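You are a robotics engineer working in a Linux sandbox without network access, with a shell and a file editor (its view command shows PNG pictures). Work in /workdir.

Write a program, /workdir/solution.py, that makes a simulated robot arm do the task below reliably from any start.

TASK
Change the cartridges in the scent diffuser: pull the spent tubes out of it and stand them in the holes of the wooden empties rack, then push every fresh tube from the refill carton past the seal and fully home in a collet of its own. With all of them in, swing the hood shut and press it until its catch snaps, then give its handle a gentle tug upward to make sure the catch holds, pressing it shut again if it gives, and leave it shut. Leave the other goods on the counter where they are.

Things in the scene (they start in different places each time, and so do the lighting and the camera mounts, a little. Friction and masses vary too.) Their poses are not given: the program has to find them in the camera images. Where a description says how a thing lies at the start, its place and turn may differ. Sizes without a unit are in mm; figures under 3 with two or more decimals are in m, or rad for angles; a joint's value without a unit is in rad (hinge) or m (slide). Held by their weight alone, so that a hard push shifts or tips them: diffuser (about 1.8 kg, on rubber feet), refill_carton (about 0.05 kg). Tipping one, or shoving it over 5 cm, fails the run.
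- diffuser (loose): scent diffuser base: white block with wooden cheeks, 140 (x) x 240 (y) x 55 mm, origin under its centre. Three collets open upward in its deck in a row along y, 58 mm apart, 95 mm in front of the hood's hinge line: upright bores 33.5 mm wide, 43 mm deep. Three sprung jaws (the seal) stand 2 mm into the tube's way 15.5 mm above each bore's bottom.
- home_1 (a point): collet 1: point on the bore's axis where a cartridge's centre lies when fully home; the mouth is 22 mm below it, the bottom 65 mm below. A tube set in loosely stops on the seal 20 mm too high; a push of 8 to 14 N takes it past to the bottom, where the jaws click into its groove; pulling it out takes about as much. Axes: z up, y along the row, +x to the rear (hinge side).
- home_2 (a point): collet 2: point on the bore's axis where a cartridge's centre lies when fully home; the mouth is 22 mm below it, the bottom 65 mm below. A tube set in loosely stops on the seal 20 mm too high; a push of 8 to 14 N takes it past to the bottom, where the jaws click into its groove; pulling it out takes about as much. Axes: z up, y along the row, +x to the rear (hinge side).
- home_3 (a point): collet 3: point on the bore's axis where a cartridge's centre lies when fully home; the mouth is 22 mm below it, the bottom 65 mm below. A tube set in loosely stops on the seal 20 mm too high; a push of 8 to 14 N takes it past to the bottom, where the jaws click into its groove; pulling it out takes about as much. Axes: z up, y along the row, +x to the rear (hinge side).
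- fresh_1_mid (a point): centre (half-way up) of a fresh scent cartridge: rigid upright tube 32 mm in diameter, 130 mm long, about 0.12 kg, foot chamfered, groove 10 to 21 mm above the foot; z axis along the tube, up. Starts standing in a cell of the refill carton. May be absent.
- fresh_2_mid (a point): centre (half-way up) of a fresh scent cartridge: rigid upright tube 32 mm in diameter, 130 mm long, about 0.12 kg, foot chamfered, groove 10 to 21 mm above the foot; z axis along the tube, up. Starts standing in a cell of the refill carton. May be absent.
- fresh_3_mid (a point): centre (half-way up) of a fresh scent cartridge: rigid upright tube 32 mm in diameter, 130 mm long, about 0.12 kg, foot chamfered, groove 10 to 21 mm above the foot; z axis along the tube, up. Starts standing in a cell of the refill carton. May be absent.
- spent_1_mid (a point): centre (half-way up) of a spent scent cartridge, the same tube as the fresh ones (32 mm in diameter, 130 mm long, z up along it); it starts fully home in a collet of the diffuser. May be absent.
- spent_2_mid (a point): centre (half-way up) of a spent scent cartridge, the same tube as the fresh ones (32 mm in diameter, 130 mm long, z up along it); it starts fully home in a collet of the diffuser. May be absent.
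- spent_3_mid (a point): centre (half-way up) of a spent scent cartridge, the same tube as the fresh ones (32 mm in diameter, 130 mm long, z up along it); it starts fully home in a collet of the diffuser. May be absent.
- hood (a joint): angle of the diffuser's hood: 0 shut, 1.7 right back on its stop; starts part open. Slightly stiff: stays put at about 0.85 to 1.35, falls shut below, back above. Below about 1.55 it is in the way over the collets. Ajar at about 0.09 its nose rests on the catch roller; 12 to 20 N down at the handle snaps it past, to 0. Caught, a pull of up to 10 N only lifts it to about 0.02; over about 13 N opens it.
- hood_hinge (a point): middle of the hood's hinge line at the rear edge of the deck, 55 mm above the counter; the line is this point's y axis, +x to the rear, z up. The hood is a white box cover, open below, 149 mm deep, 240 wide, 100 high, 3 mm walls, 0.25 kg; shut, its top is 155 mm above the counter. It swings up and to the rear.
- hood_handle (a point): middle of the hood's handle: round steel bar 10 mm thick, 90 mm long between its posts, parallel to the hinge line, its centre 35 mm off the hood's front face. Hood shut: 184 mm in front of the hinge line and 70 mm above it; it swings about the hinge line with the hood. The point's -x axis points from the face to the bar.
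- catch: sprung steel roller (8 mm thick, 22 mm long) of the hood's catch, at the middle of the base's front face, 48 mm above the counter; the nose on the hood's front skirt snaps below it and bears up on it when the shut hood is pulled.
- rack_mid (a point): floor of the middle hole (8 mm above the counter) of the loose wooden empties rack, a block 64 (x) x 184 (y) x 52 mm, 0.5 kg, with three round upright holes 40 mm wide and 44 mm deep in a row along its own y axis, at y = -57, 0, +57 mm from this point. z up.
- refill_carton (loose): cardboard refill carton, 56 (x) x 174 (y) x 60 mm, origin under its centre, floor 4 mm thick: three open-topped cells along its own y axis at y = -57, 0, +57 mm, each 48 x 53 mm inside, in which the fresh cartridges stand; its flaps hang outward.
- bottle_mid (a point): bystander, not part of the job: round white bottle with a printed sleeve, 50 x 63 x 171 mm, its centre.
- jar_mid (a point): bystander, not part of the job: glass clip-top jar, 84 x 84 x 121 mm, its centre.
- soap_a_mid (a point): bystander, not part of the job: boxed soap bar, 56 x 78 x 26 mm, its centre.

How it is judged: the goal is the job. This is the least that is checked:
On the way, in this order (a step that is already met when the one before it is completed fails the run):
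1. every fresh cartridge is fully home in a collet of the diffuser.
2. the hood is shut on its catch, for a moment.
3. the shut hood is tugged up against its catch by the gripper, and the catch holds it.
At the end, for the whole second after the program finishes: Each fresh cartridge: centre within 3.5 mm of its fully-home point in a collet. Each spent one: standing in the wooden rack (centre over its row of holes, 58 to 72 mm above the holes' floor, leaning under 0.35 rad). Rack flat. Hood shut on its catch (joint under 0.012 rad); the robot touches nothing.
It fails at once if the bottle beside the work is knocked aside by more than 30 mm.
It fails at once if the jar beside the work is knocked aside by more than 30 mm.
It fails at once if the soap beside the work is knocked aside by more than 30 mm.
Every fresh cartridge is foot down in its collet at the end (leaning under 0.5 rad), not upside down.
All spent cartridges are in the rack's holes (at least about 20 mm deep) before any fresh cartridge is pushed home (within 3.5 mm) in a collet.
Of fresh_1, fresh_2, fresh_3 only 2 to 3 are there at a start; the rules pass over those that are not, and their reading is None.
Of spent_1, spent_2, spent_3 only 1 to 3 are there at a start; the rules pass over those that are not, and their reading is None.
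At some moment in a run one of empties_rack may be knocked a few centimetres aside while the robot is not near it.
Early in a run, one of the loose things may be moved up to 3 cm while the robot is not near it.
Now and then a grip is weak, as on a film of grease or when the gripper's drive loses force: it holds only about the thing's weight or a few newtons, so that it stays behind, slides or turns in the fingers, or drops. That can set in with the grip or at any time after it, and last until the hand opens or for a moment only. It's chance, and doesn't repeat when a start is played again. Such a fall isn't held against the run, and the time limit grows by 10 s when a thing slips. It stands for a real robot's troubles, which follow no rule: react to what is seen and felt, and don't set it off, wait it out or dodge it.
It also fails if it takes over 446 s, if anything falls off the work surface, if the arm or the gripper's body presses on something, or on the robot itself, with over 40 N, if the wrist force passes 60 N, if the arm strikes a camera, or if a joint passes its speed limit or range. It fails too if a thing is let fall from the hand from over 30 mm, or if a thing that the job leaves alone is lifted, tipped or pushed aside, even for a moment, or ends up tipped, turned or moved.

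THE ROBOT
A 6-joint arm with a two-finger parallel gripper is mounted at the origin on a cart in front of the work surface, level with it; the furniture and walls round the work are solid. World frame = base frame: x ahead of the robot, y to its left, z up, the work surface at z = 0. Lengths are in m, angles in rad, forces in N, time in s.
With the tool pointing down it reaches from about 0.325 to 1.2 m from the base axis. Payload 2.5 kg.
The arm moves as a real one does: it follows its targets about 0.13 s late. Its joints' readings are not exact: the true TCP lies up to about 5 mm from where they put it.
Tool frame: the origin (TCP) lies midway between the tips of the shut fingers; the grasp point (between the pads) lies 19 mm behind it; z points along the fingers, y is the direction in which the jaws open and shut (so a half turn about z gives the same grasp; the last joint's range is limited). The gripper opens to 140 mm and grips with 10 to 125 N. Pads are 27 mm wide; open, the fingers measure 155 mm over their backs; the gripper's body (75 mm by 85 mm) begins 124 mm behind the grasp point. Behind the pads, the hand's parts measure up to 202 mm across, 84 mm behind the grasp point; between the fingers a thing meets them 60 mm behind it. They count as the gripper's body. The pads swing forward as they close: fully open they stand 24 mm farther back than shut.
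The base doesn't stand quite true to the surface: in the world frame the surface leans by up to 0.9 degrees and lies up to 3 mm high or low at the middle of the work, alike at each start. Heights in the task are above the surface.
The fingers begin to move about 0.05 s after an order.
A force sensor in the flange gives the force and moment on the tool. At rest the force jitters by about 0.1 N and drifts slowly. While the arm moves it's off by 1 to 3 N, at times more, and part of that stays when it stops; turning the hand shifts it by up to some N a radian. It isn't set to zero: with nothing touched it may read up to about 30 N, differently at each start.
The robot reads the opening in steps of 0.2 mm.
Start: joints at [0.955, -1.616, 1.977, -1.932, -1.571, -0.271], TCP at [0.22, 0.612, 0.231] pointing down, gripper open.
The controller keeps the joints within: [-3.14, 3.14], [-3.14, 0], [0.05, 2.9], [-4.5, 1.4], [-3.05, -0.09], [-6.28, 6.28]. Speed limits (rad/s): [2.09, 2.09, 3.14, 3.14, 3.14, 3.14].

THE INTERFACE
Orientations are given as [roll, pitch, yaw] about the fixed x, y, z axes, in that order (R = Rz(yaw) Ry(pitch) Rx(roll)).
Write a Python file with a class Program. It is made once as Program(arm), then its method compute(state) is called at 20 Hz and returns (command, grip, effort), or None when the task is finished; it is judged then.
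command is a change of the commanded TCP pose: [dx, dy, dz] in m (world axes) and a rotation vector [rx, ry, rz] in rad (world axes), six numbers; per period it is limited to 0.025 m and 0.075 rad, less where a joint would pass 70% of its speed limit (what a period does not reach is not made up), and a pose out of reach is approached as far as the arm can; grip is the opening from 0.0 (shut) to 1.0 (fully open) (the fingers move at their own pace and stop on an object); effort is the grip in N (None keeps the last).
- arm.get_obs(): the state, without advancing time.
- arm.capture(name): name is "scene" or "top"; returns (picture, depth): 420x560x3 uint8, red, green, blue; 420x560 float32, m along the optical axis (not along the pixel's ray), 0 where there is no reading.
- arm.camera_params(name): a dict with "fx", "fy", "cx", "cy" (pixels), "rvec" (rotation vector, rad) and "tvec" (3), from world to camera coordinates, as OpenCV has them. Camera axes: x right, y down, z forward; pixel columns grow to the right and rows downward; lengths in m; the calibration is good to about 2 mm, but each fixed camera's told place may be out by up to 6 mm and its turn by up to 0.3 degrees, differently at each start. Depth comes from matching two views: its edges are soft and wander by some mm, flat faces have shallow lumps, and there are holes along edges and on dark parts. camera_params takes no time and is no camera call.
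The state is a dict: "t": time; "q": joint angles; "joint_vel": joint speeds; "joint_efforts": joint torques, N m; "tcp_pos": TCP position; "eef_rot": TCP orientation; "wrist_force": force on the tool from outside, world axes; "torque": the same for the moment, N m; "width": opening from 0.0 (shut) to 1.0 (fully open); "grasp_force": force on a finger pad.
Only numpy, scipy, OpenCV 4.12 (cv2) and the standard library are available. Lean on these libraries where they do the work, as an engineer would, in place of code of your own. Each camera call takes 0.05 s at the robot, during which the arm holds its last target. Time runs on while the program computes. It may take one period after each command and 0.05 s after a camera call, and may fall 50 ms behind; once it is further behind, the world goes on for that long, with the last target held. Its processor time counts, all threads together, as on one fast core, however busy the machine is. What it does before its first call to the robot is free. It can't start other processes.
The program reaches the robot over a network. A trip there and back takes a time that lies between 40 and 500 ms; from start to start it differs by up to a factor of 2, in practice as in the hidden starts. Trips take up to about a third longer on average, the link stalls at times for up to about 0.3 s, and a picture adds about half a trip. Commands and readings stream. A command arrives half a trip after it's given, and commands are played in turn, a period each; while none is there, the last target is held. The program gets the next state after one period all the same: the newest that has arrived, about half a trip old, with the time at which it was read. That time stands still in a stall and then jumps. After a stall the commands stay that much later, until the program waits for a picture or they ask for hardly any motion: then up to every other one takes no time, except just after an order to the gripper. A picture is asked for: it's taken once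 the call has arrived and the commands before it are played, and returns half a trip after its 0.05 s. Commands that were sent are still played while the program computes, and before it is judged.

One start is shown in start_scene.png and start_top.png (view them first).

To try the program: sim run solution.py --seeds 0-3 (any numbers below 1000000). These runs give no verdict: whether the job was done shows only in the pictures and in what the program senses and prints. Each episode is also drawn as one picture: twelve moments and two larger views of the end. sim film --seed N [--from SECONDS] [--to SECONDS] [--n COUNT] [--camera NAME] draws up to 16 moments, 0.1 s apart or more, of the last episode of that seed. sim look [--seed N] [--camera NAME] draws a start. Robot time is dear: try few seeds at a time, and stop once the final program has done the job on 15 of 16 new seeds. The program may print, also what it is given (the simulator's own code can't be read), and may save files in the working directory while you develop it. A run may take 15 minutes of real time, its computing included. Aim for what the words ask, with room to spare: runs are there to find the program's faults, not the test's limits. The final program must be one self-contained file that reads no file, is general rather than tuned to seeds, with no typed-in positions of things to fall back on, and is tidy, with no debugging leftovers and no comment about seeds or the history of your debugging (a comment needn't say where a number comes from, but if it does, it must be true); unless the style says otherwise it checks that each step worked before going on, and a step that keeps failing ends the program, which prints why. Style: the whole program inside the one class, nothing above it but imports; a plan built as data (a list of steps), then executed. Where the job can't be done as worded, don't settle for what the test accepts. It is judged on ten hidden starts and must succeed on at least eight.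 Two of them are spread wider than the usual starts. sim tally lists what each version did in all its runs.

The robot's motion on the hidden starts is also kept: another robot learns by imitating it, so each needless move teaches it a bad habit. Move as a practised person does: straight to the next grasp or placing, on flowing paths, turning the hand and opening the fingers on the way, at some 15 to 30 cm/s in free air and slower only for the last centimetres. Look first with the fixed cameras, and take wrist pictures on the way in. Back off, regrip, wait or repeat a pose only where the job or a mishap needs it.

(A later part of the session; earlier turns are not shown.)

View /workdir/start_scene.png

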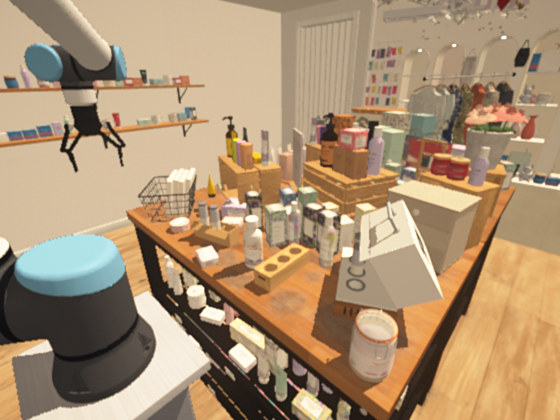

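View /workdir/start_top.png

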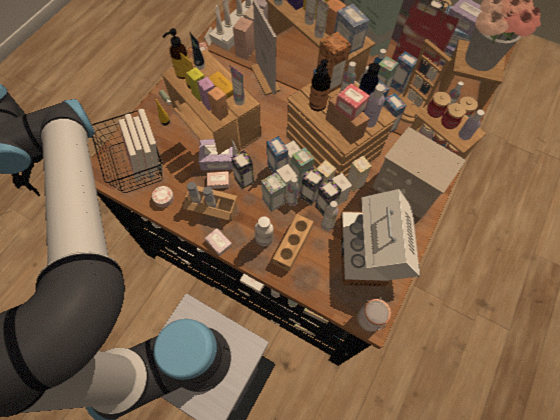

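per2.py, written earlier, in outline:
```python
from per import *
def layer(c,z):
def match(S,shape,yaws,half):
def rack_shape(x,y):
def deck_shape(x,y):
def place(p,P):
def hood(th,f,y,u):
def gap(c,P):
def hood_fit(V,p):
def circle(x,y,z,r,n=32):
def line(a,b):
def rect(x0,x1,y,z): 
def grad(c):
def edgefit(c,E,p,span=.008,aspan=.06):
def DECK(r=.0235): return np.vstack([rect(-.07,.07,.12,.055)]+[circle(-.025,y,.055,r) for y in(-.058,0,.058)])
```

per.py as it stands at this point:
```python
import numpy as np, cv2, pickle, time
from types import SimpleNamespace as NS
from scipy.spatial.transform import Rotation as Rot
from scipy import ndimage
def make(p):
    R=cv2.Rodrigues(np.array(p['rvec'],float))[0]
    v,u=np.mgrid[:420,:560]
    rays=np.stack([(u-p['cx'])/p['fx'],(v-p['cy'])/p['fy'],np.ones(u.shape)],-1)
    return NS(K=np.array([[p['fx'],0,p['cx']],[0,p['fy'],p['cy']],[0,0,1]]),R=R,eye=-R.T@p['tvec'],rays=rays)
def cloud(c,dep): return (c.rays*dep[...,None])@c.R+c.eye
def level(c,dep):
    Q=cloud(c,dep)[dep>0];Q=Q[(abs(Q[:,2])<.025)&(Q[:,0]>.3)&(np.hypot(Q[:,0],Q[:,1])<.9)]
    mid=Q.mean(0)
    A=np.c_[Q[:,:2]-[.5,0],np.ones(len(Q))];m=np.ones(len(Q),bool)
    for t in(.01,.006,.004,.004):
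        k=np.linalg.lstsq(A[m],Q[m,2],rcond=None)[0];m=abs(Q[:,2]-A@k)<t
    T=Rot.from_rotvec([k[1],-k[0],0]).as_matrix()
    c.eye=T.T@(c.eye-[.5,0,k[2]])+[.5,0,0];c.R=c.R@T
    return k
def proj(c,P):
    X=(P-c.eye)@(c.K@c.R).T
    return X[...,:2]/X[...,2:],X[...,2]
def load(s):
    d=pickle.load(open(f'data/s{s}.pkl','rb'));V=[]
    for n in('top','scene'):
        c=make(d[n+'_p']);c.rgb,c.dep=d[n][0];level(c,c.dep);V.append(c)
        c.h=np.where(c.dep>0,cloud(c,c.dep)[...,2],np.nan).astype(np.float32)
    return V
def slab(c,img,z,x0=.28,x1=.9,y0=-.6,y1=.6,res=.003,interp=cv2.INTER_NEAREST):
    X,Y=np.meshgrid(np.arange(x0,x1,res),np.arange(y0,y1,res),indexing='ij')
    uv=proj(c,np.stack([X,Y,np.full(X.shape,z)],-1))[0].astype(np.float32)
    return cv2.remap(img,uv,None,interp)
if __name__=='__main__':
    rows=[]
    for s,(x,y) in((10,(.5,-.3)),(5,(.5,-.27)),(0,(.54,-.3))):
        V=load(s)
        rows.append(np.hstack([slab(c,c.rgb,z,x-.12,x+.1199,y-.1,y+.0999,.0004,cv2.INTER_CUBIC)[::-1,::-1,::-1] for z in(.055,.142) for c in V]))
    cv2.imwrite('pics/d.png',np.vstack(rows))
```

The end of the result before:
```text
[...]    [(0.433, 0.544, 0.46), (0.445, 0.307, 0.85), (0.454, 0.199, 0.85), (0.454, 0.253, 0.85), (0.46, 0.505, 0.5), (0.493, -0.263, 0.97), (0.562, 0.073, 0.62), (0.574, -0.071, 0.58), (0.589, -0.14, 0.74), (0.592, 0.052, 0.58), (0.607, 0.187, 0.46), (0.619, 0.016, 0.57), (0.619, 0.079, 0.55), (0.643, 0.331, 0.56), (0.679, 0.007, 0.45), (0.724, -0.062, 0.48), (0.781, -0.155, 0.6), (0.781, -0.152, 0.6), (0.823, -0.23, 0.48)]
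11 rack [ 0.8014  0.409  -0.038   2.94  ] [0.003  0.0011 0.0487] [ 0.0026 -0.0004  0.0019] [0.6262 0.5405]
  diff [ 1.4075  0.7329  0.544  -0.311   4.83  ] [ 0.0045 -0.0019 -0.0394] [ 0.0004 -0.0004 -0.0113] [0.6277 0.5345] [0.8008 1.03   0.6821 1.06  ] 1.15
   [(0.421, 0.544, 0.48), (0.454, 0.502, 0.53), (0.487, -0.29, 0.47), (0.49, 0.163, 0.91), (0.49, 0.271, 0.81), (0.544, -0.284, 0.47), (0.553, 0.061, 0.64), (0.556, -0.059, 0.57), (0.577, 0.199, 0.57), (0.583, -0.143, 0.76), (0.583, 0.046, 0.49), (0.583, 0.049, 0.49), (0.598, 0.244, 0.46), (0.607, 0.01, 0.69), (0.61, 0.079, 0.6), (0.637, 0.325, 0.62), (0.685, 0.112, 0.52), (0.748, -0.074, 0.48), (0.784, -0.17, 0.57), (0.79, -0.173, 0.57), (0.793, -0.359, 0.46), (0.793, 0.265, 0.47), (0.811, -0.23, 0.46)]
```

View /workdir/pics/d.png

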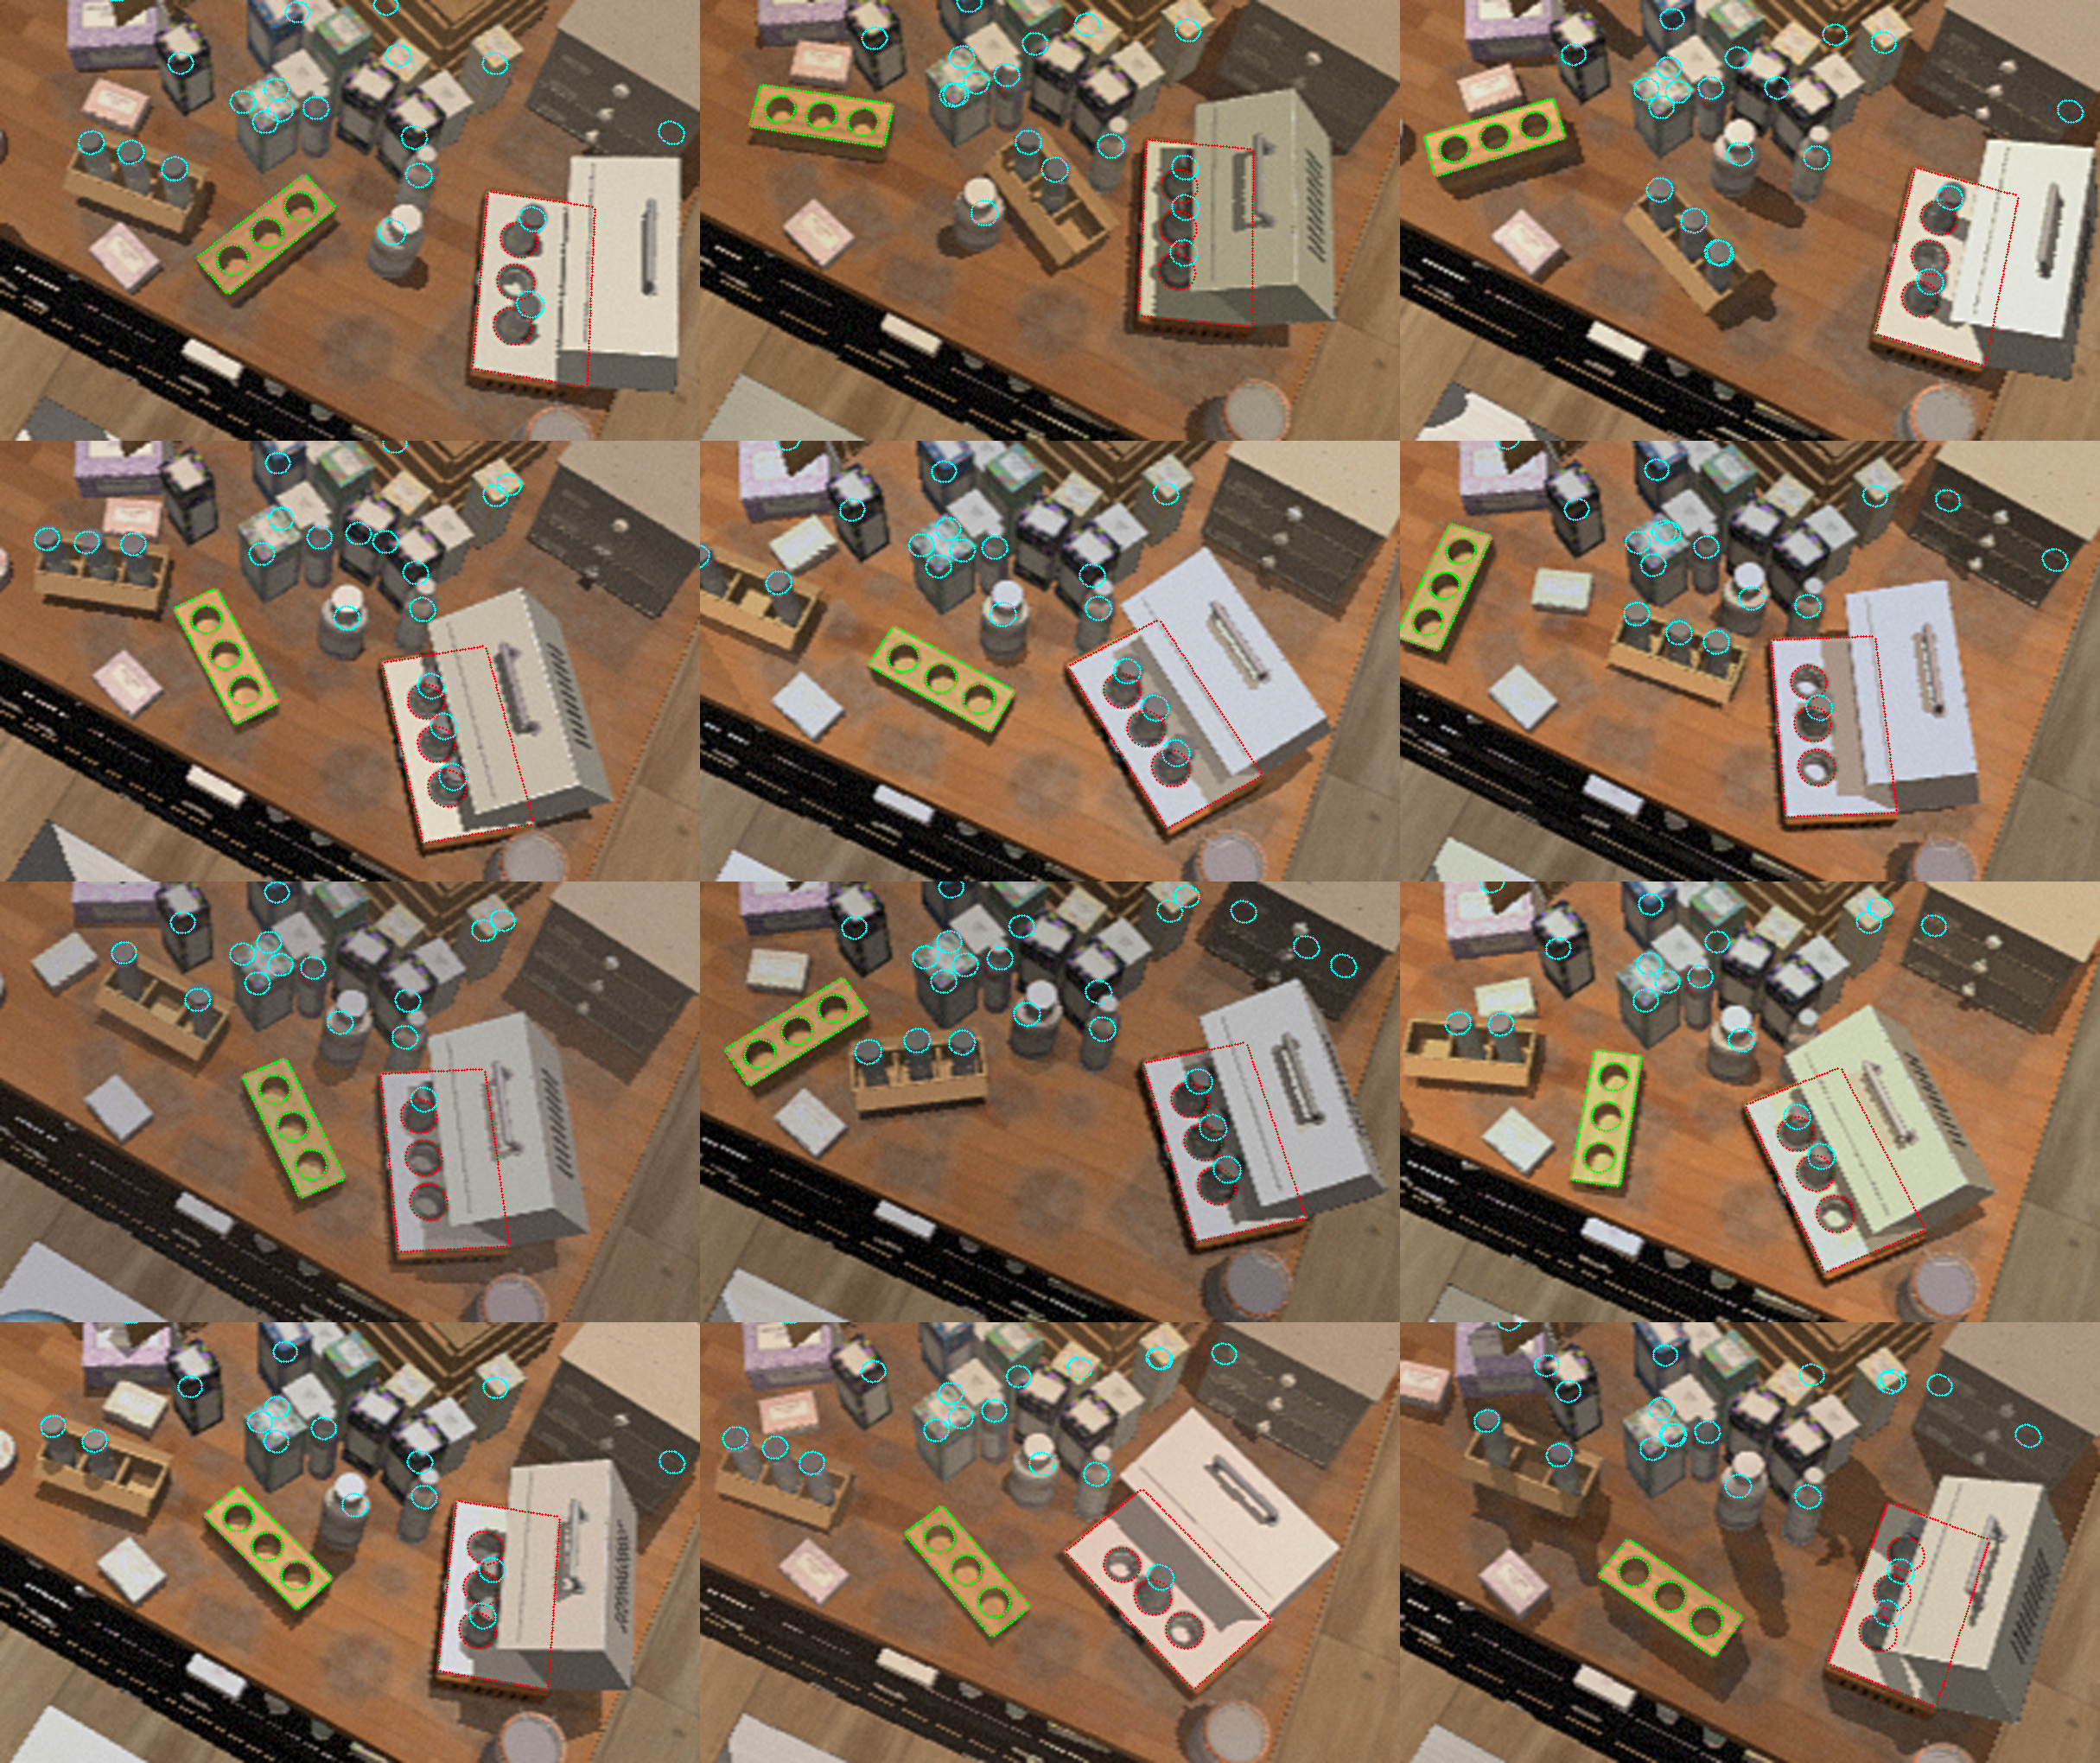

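```bash
cd /workdir; cat > exp1.py <<'E'
import sys; sys.path.insert(0,'/workdir')
from per2 import *
from scipy.ndimage import uniform_filter1d
class Program:
    def __init__(s,arm):
        s.arm=arm;s.g=s.run();s.grip=1.;s.eff=20;s.log=[];s.pics=[];s.tag=''
    def compute(s,st):
        s.st=st
        try: c=next(s.g)
        except StopIteration:
            pickle.dump((s.log,s.pics,s.info),open('/workdir/data/exp.pkl','wb'));return None
        s.log.append((s.tag,st,s.p.copy(),s.grip))
        return c,s.grip,s.eff
    def look(s,name):
        d={n:s.arm.capture(n) for n in('top','scene')};d['st']=s.arm.get_obs();d['name']=name
        for n in('top','scene'):d[n+'_p']=s.arm.camera_params(n)
        s.pics.append(d);return d
    def hold(s,t):
        for _ in range(int(t/.05)): yield np.zeros(6)
    def go(s,*legs):
        P=[np.r_[s.p,s.yaw]];T=[0]
        for p,yaw,v in legs:
            q=np.r_[s.T@(np.array(p)-[.5,0,0])+[.5,0,s.k[2]],yaw];T.append(T[-1]+max(np.linalg.norm(q[:3]-P[-1][:3])/v,abs(q[3]-P[-1][3])/1.1,.05));P.append(q)
        t=np.arange(-.25,T[-1]+.3,.05);X=np.stack([np.interp(t,T,c) for c in np.array(P).T],1);X=uniform_filter1d(X,7,axis=0,mode='nearest')
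        for x in X:
            R=Rot.from_matrix(s.T)*Rot.from_euler('xyz',[np.pi,0,x[3]]);dr=(R*s.R.inv()).as_rotvec()
            c=np.r_[x[:3]-s.p,dr];s.p=x[:3];s.yaw=x[3];s.R=R;yield c
    def run(s):
        s.p=s.st['tcp_pos'].copy();s.yaw=s.st['eef_rot'][2];s.R=Rot.from_euler('xyz',s.st['eef_rot'])
        d=s.look('start');V=[];ks=[]
        for n in('top','scene'):
            c=make(d[n+'_p']);c.rgb,c.dep=d[n];ks.append(level(c,c.dep));V.append(c)
            c.h=np.where(c.dep>0,cloud(c,c.dep)[...,2],np.nan).astype(np.float32);grad(c)
        s.k=k=np.mean(ks,0);s.T=Rot.from_rotvec([k[1],-k[0],0]).as_matrix()
        S=layer(V[0],.054);R=match(S,rack_shape,np.arange(0,np.pi,.07),.12);D=match(S,deck_shape,np.arange(0,2*np.pi,.07),.16)
        pr=[edgefit(c,RACK,R[0][1:],.012)[0] for c in V];pd=[edgefit(c,DECK(),D[0][1:],.012)[0] for c in V]
        th=np.mean([hood_fit([c],p)[1] for c,p in zip(V,pd)]);s.info=(pr,pd,th,k);print(s.info)
        pr=np.mean(pr,0);pd=np.mean(pd,0)
        yaw=(pd[2]+np.pi/2+np.pi)%(2*np.pi)-np.pi
        H=lambda t,dz=-.015:place(pd,hood(t,.184,0.,.07))[0]+[0,0,dz]
        s.tag='approach';s.grip=.4
        yield from s.go(((.4,.3,.33),.8,.25),(H(th,.05),yaw,.25));yield from s.hold(.4);s.look('handle')
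        s.tag='down';yield from s.go((H(th),yaw,.08));s.tag='close';s.grip=0;yield from s.hold(1.5)
        s.tag='open';yield from s.go(*[(H(t),yaw,.1) for t in np.linspace(th,1.62,8)[1:]]);yield from s.hold(.8);s.look('opened')
        s.grip=.4;s.tag='release';yield from s.hold(1.)
        C=lambda z:place(pd,np.array([[-.025,0,z]]))[0]
        s.tag='totube';yield from s.go((H(1.62,.03),yaw,.15),(C(.26),yaw,.2),(C(.16),yaw,.2));yield from s.hold(.4);s.look('overtube')
        s.tag='down';yield from s.go((C(.10),yaw,.08));yield from s.hold(.4);s.look('around');s.tag='close';s.grip=0;s.eff=15;yield from s.hold(1.5)
        s.eff=40;s.tag='firm';yield from s.hold(1.)
        s.tag='pull';yield from s.go((C(.13),yaw,.03),(C(.165),yaw,.08));yield from s.hold(.8);s.look('pulled')
        side=place([0,0,pd[2]],np.array([[0,1.,0]]))[0]
        for off in(.003,.006):
            s.tag='reins%g'%off;yield from s.go((C(.15)+off*side,yaw,.05));yield from s.hold(.5)
            n=0
            for c in s.go((C(.132)+off*side,yaw,.008)):
                yield c
                if n==0:f0=s.st['wrist_force'].copy()
                n+=1
                if np.linalg.norm(s.st['wrist_force']-f0)>8:break
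            yield from s.hold(.8);yield from s.go((C(.165),yaw,.05))
        Rk=lambda z:place(pr,np.array([[0,0,z]]))[0]
        s.tag='torack';yield from s.go((C(.29),yaw,.2),(Rk(.29),yaw,.25),(Rk(.16),yaw,.2));yield from s.hold(.4);s.look('overrack')
        s.tag='place';yield from s.go((Rk(.1),yaw,.02));s.grip=.4;yield from s.hold(1.)
        s.tag='away';yield from s.go((Rk(.2),yaw,.15));yield from s.hold(.4);s.look('away')
E
cat > show.py <<'E'
import pickle,sys,numpy as np,cv2
log,pics,info=pickle.load(open('data/exp.pkl','rb'))
np.set_printoptions(precision=2,suppress=True,linewidth=200)
f0=log[0][1]['wrist_force'];m0=log[0][1]['torque']
for i,(tag,st,p,g) in enumerate(log):
    if i%(3 if tag not in('approach','torack','totube','away') else 10)==0: print(tag,'%.2f'%st['t'],p*1000,(st['tcp_pos']-p)*1000,st['wrist_force']-f0,(st['torque']-m0)*100,'%.1f %.1f'%(st['width']*140,st['grasp_force']))
ims=[np.hstack([cv2.resize(d['top'][0][130:350,170:470,::-1],None,fx=2.5,fy=2.5,interpolation=cv2.INTER_CUBIC),cv2.resize(d['scene'][0][130:350,170:470,::-1],None,fx=2.5,fy=2.5,interpolation=cv2.INTER_CUBIC)]) for d in pics[1:]]
cv2.imwrite('pics/d.png',np.vstack(ims[:4]));cv2.imwrite('pics/e.png',np.vstack(ims[4:]))
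E
sim run exp1.py --seeds 5; python3 show.py; cp data/exp.pkl data/exp5.pkl
```

View /workdir/pics/d.png

View /workdir/pics/e.png

```text
seed 5: stopped at 49.26 s: the force at the wrist passed 60 N (49.26 s, 0.74 s of it while the program computed)
  peaks (forces smoothed over 0.04 s; joint_speed as a share of its limit): {'wrist_N': 60.21, 'joint_speed': 0.27}
  printed:
    ([array([0.438625, 0.32575 , 1.69875 ]), array([0.439375, 0.329875, 1.71    ])], [array([ 0.48625 , -0.23    ,  5.204375]), array([ 0.49075 , -0.227375,  5.21    ])], np.float64(1.2850000000000001), array([-0.00462186,  0.01323488, -0.00439252]))
seed 5 drawn, picture: /workdir/pics/film_13_5.png
1 run
Traceback (most recent call last):
  File "/workdir/show.py", line 2, in <module>
    log,pics,info=pickle.load(open('data/exp.pkl','rb'))
                              ~~~~^^^^^^^^^^^^^^^^^^^^^
FileNotFoundError: [Errno 2] No such file or directory: 'data/exp.pkl'
cp: cannot stat 'data/exp.pkl': No such file or directory
```

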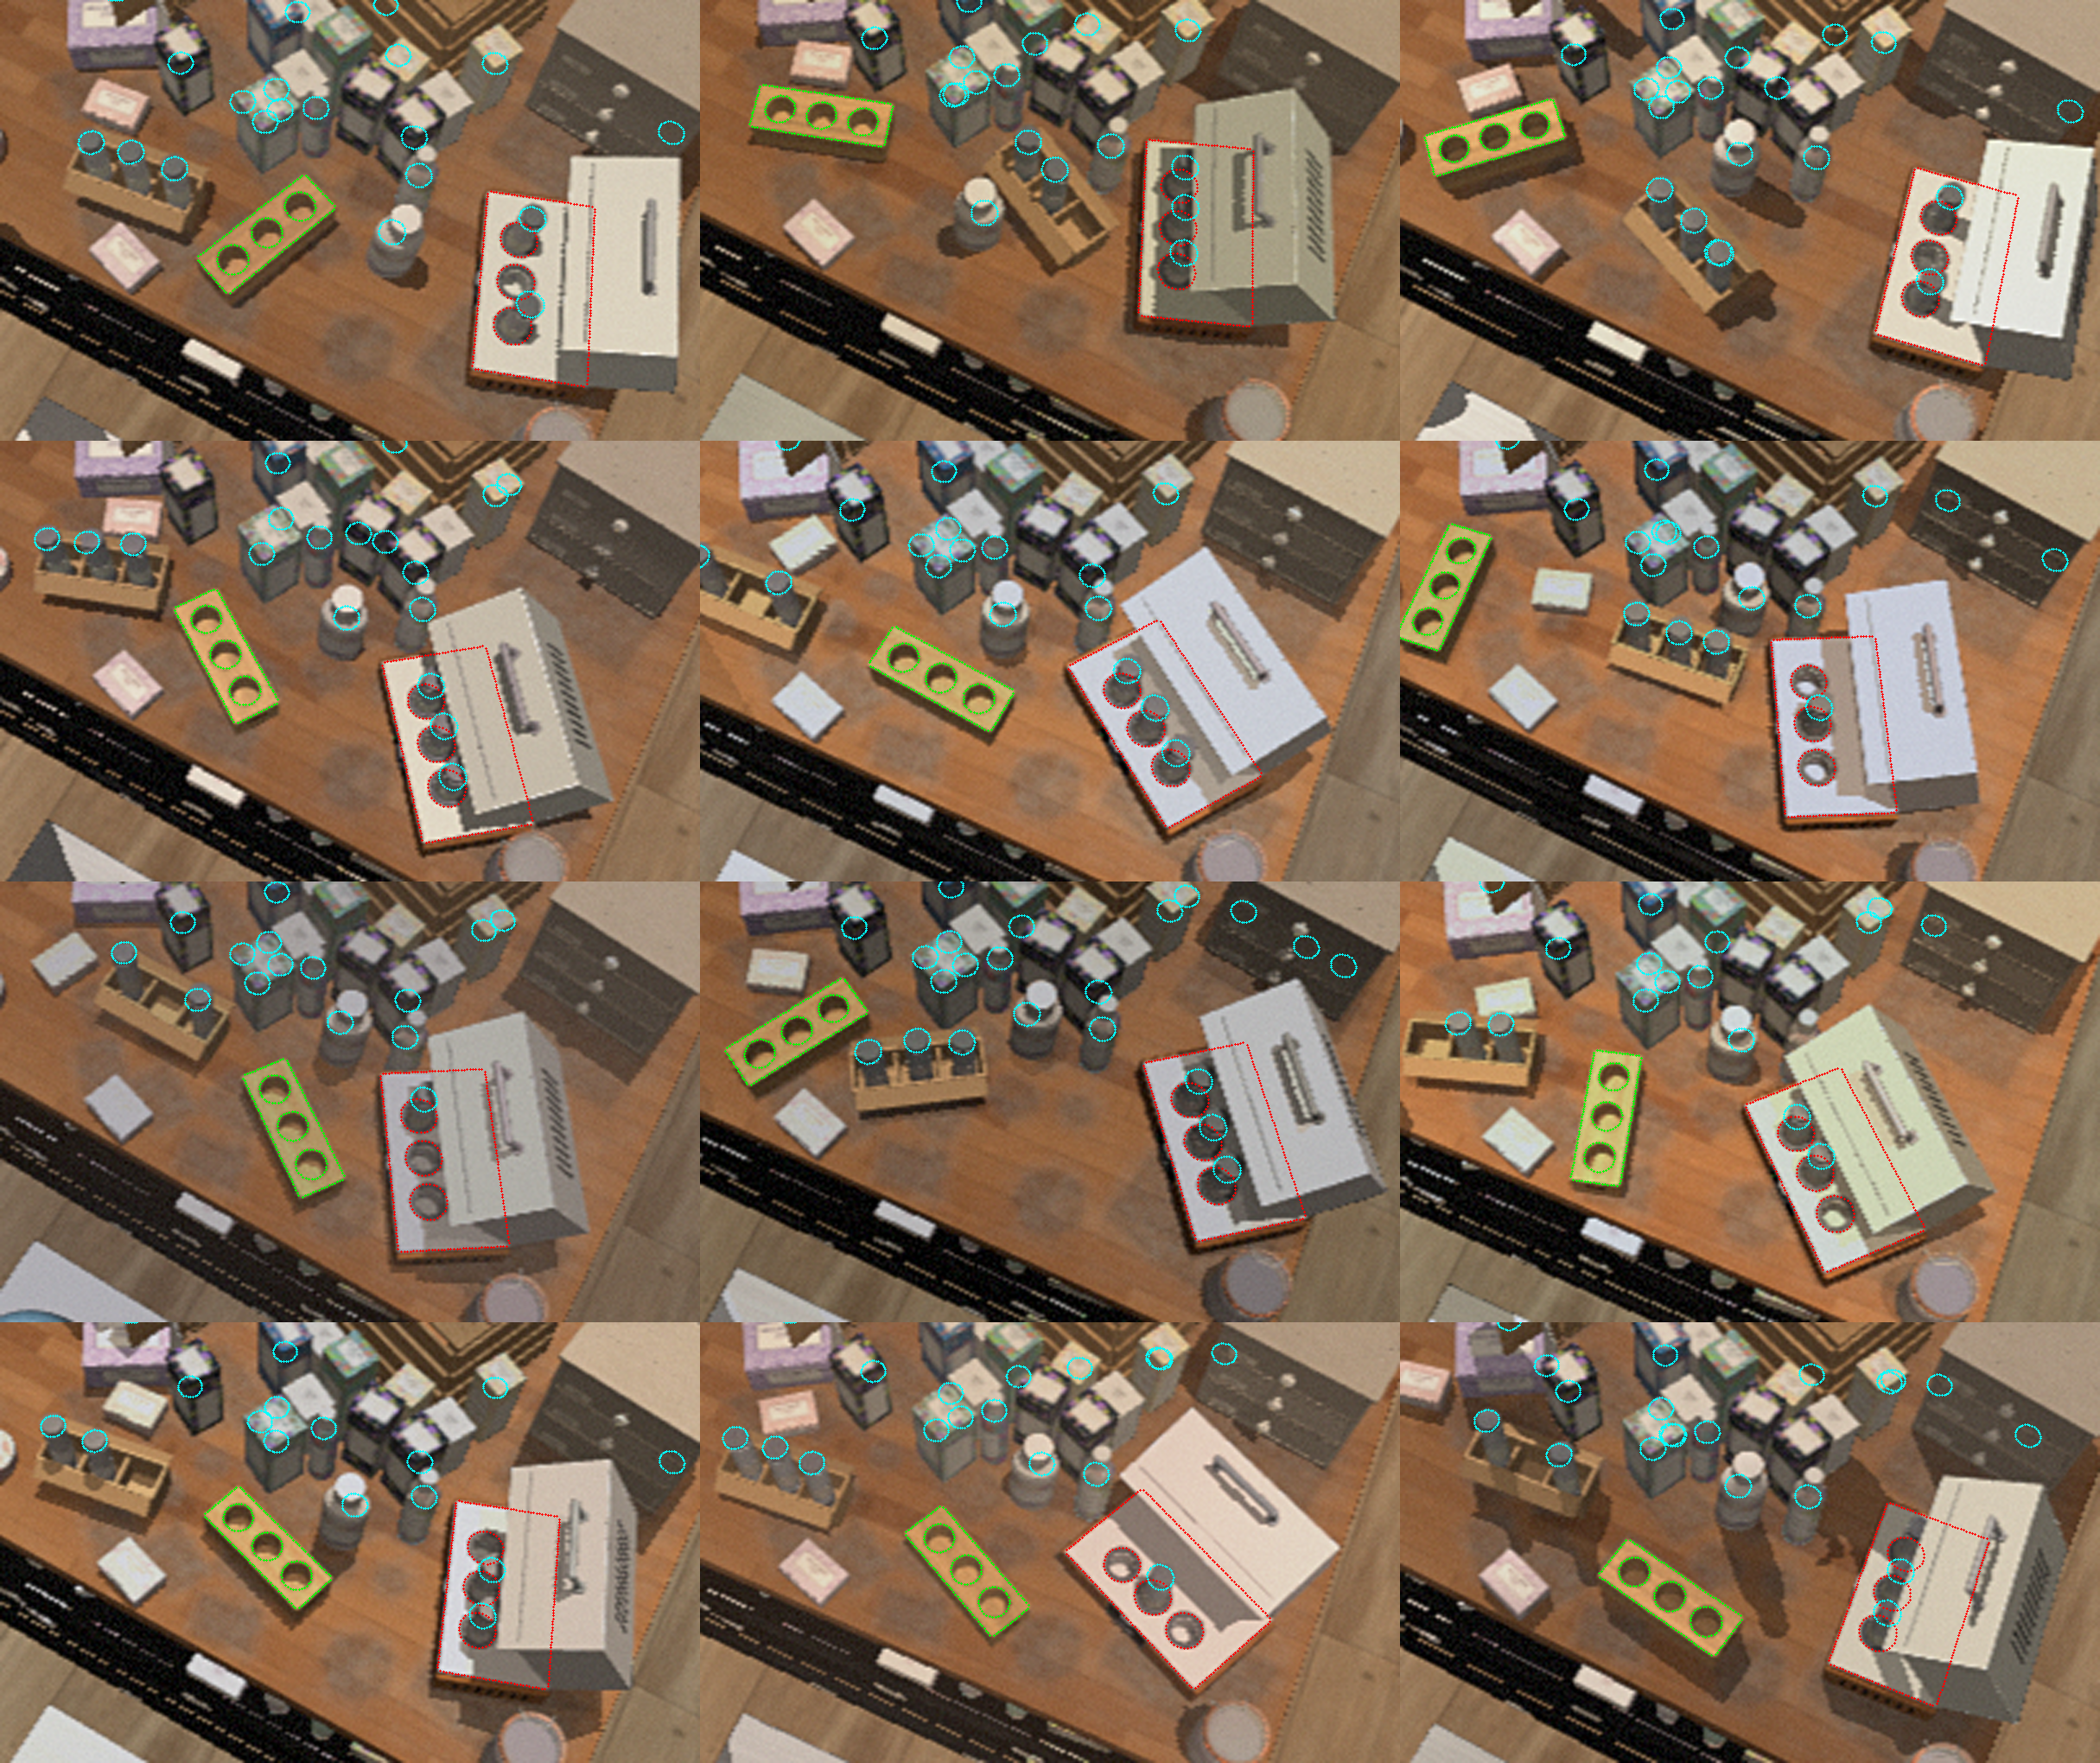

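```text
The path /workdir/pics/e.png does not exist. Please provide a valid path.
```

View /workdir/pics/film_13_5.png

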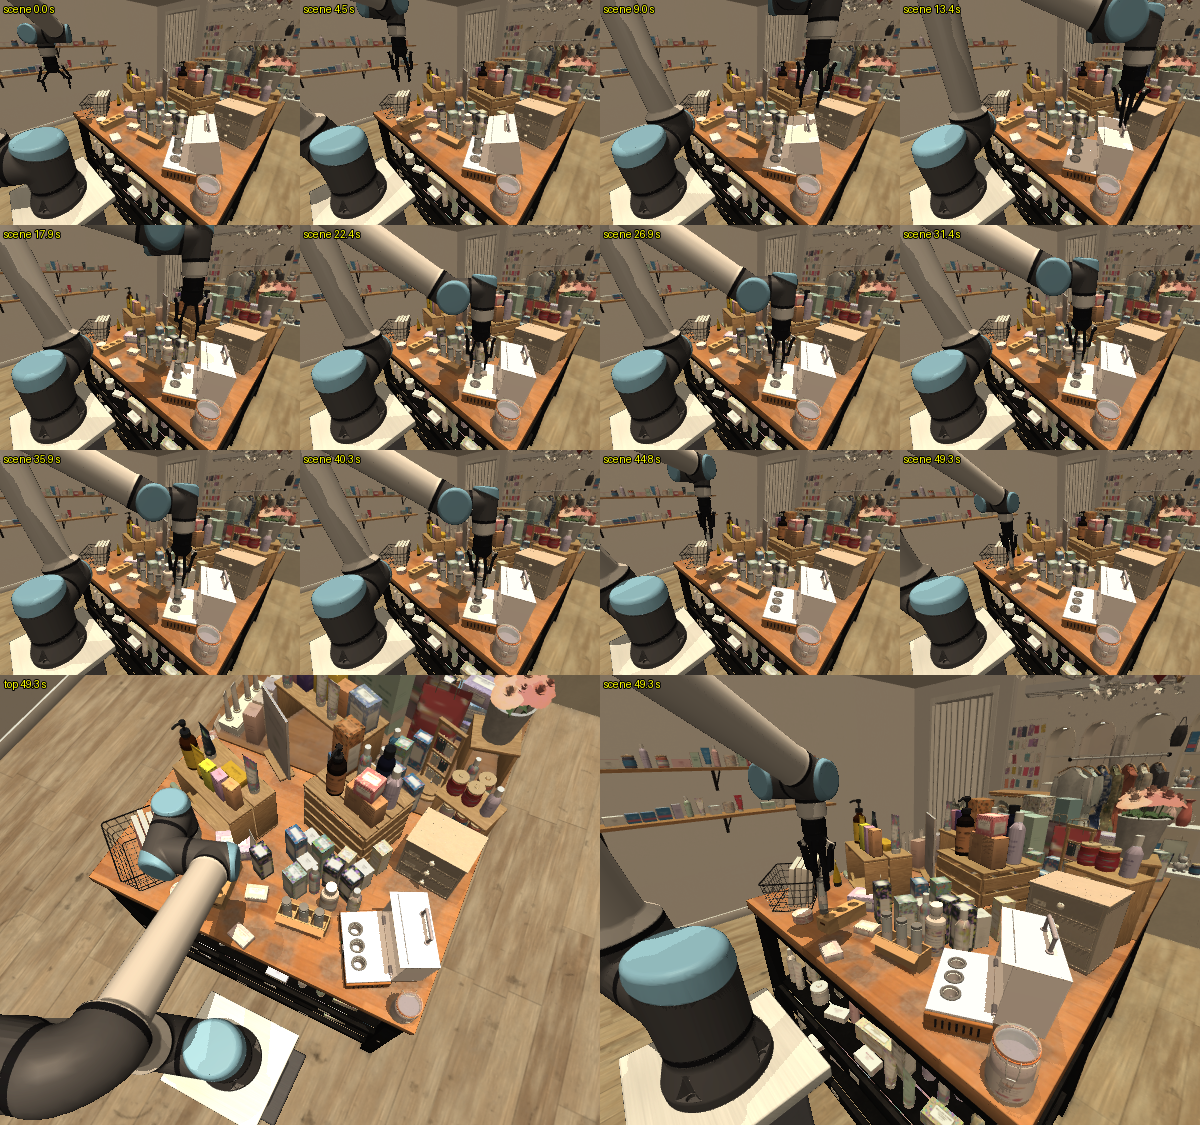

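```bash
cd /workdir; python3 - <<'E'
s=open('exp1.py').read()
s=s.replace("s.tag='place';yield from s.go((Rk(.1),yaw,.02));s.grip=.4;yield from s.hold(1.)\n        s.tag='away';yield from s.go((Rk(.2),yaw,.15));yield from s.hold(.4);s.look('away')","""s.tag='place';s.eff=12;yield from s.hold(.5);f0=s.st['wrist_force'].copy()
        pickle.dump((s.log,s.pics,s.info),open('/workdir/data/exp.pkl','wb'))
        for c in s.go((Rk(.09),yaw,.02)):
            yield c
            if np.linalg.norm(s.st['wrist_force']-f0)>6:break
        yield from s.hold(1.);s.look('end')""")
open('exp1.py','w').write(s)
E
rm pics/d.png; sim run exp1.py --seeds 5; python3 show.py; cp data/exp.pkl data/exp5.pkl
```

View /workdir/pics/d.png

View /workdir/pics/e.png

```text
seed 5: stopped at 33.92 s: the force at the wrist passed 60 N (33.92 s, 0.57 s of it while the program computed)
  peaks (forces smoothed over 0.04 s; joint_speed as a share of its limit): {'wrist_N': 60.07, 'joint_speed': 0.27}
  printed:
    ([array([0.438625, 0.32575 , 1.69875 ]), array([0.439375, 0.329875, 1.71    ])], [array([ 0.48625 , -0.23    ,  5.204375]), array([ 0.49075 , -0.227375,  5.21    ])], np.float64(1.2850000000000001), array([-0.00462186,  0.01323488, -0.00439252]))
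seed 5 drawn, picture: /workdir/pics/film_14_5.png
1 run
Traceback (most recent call last):
  File "/workdir/show.py", line 2, in <module>
    log,pics,info=pickle.load(open('data/exp.pkl','rb'))
                              ~~~~^^^^^^^^^^^^^^^^^^^^^
FileNotFoundError: [Errno 2] No such file or directory: 'data/exp.pkl'
cp: cannot stat 'data/exp.pkl': No such file or directory
```

```text
The path /workdir/pics/d.png does not exist. Please provide a valid path.
```

```text
The path /workdir/pics/e.png does not exist. Please provide a valid path.
```

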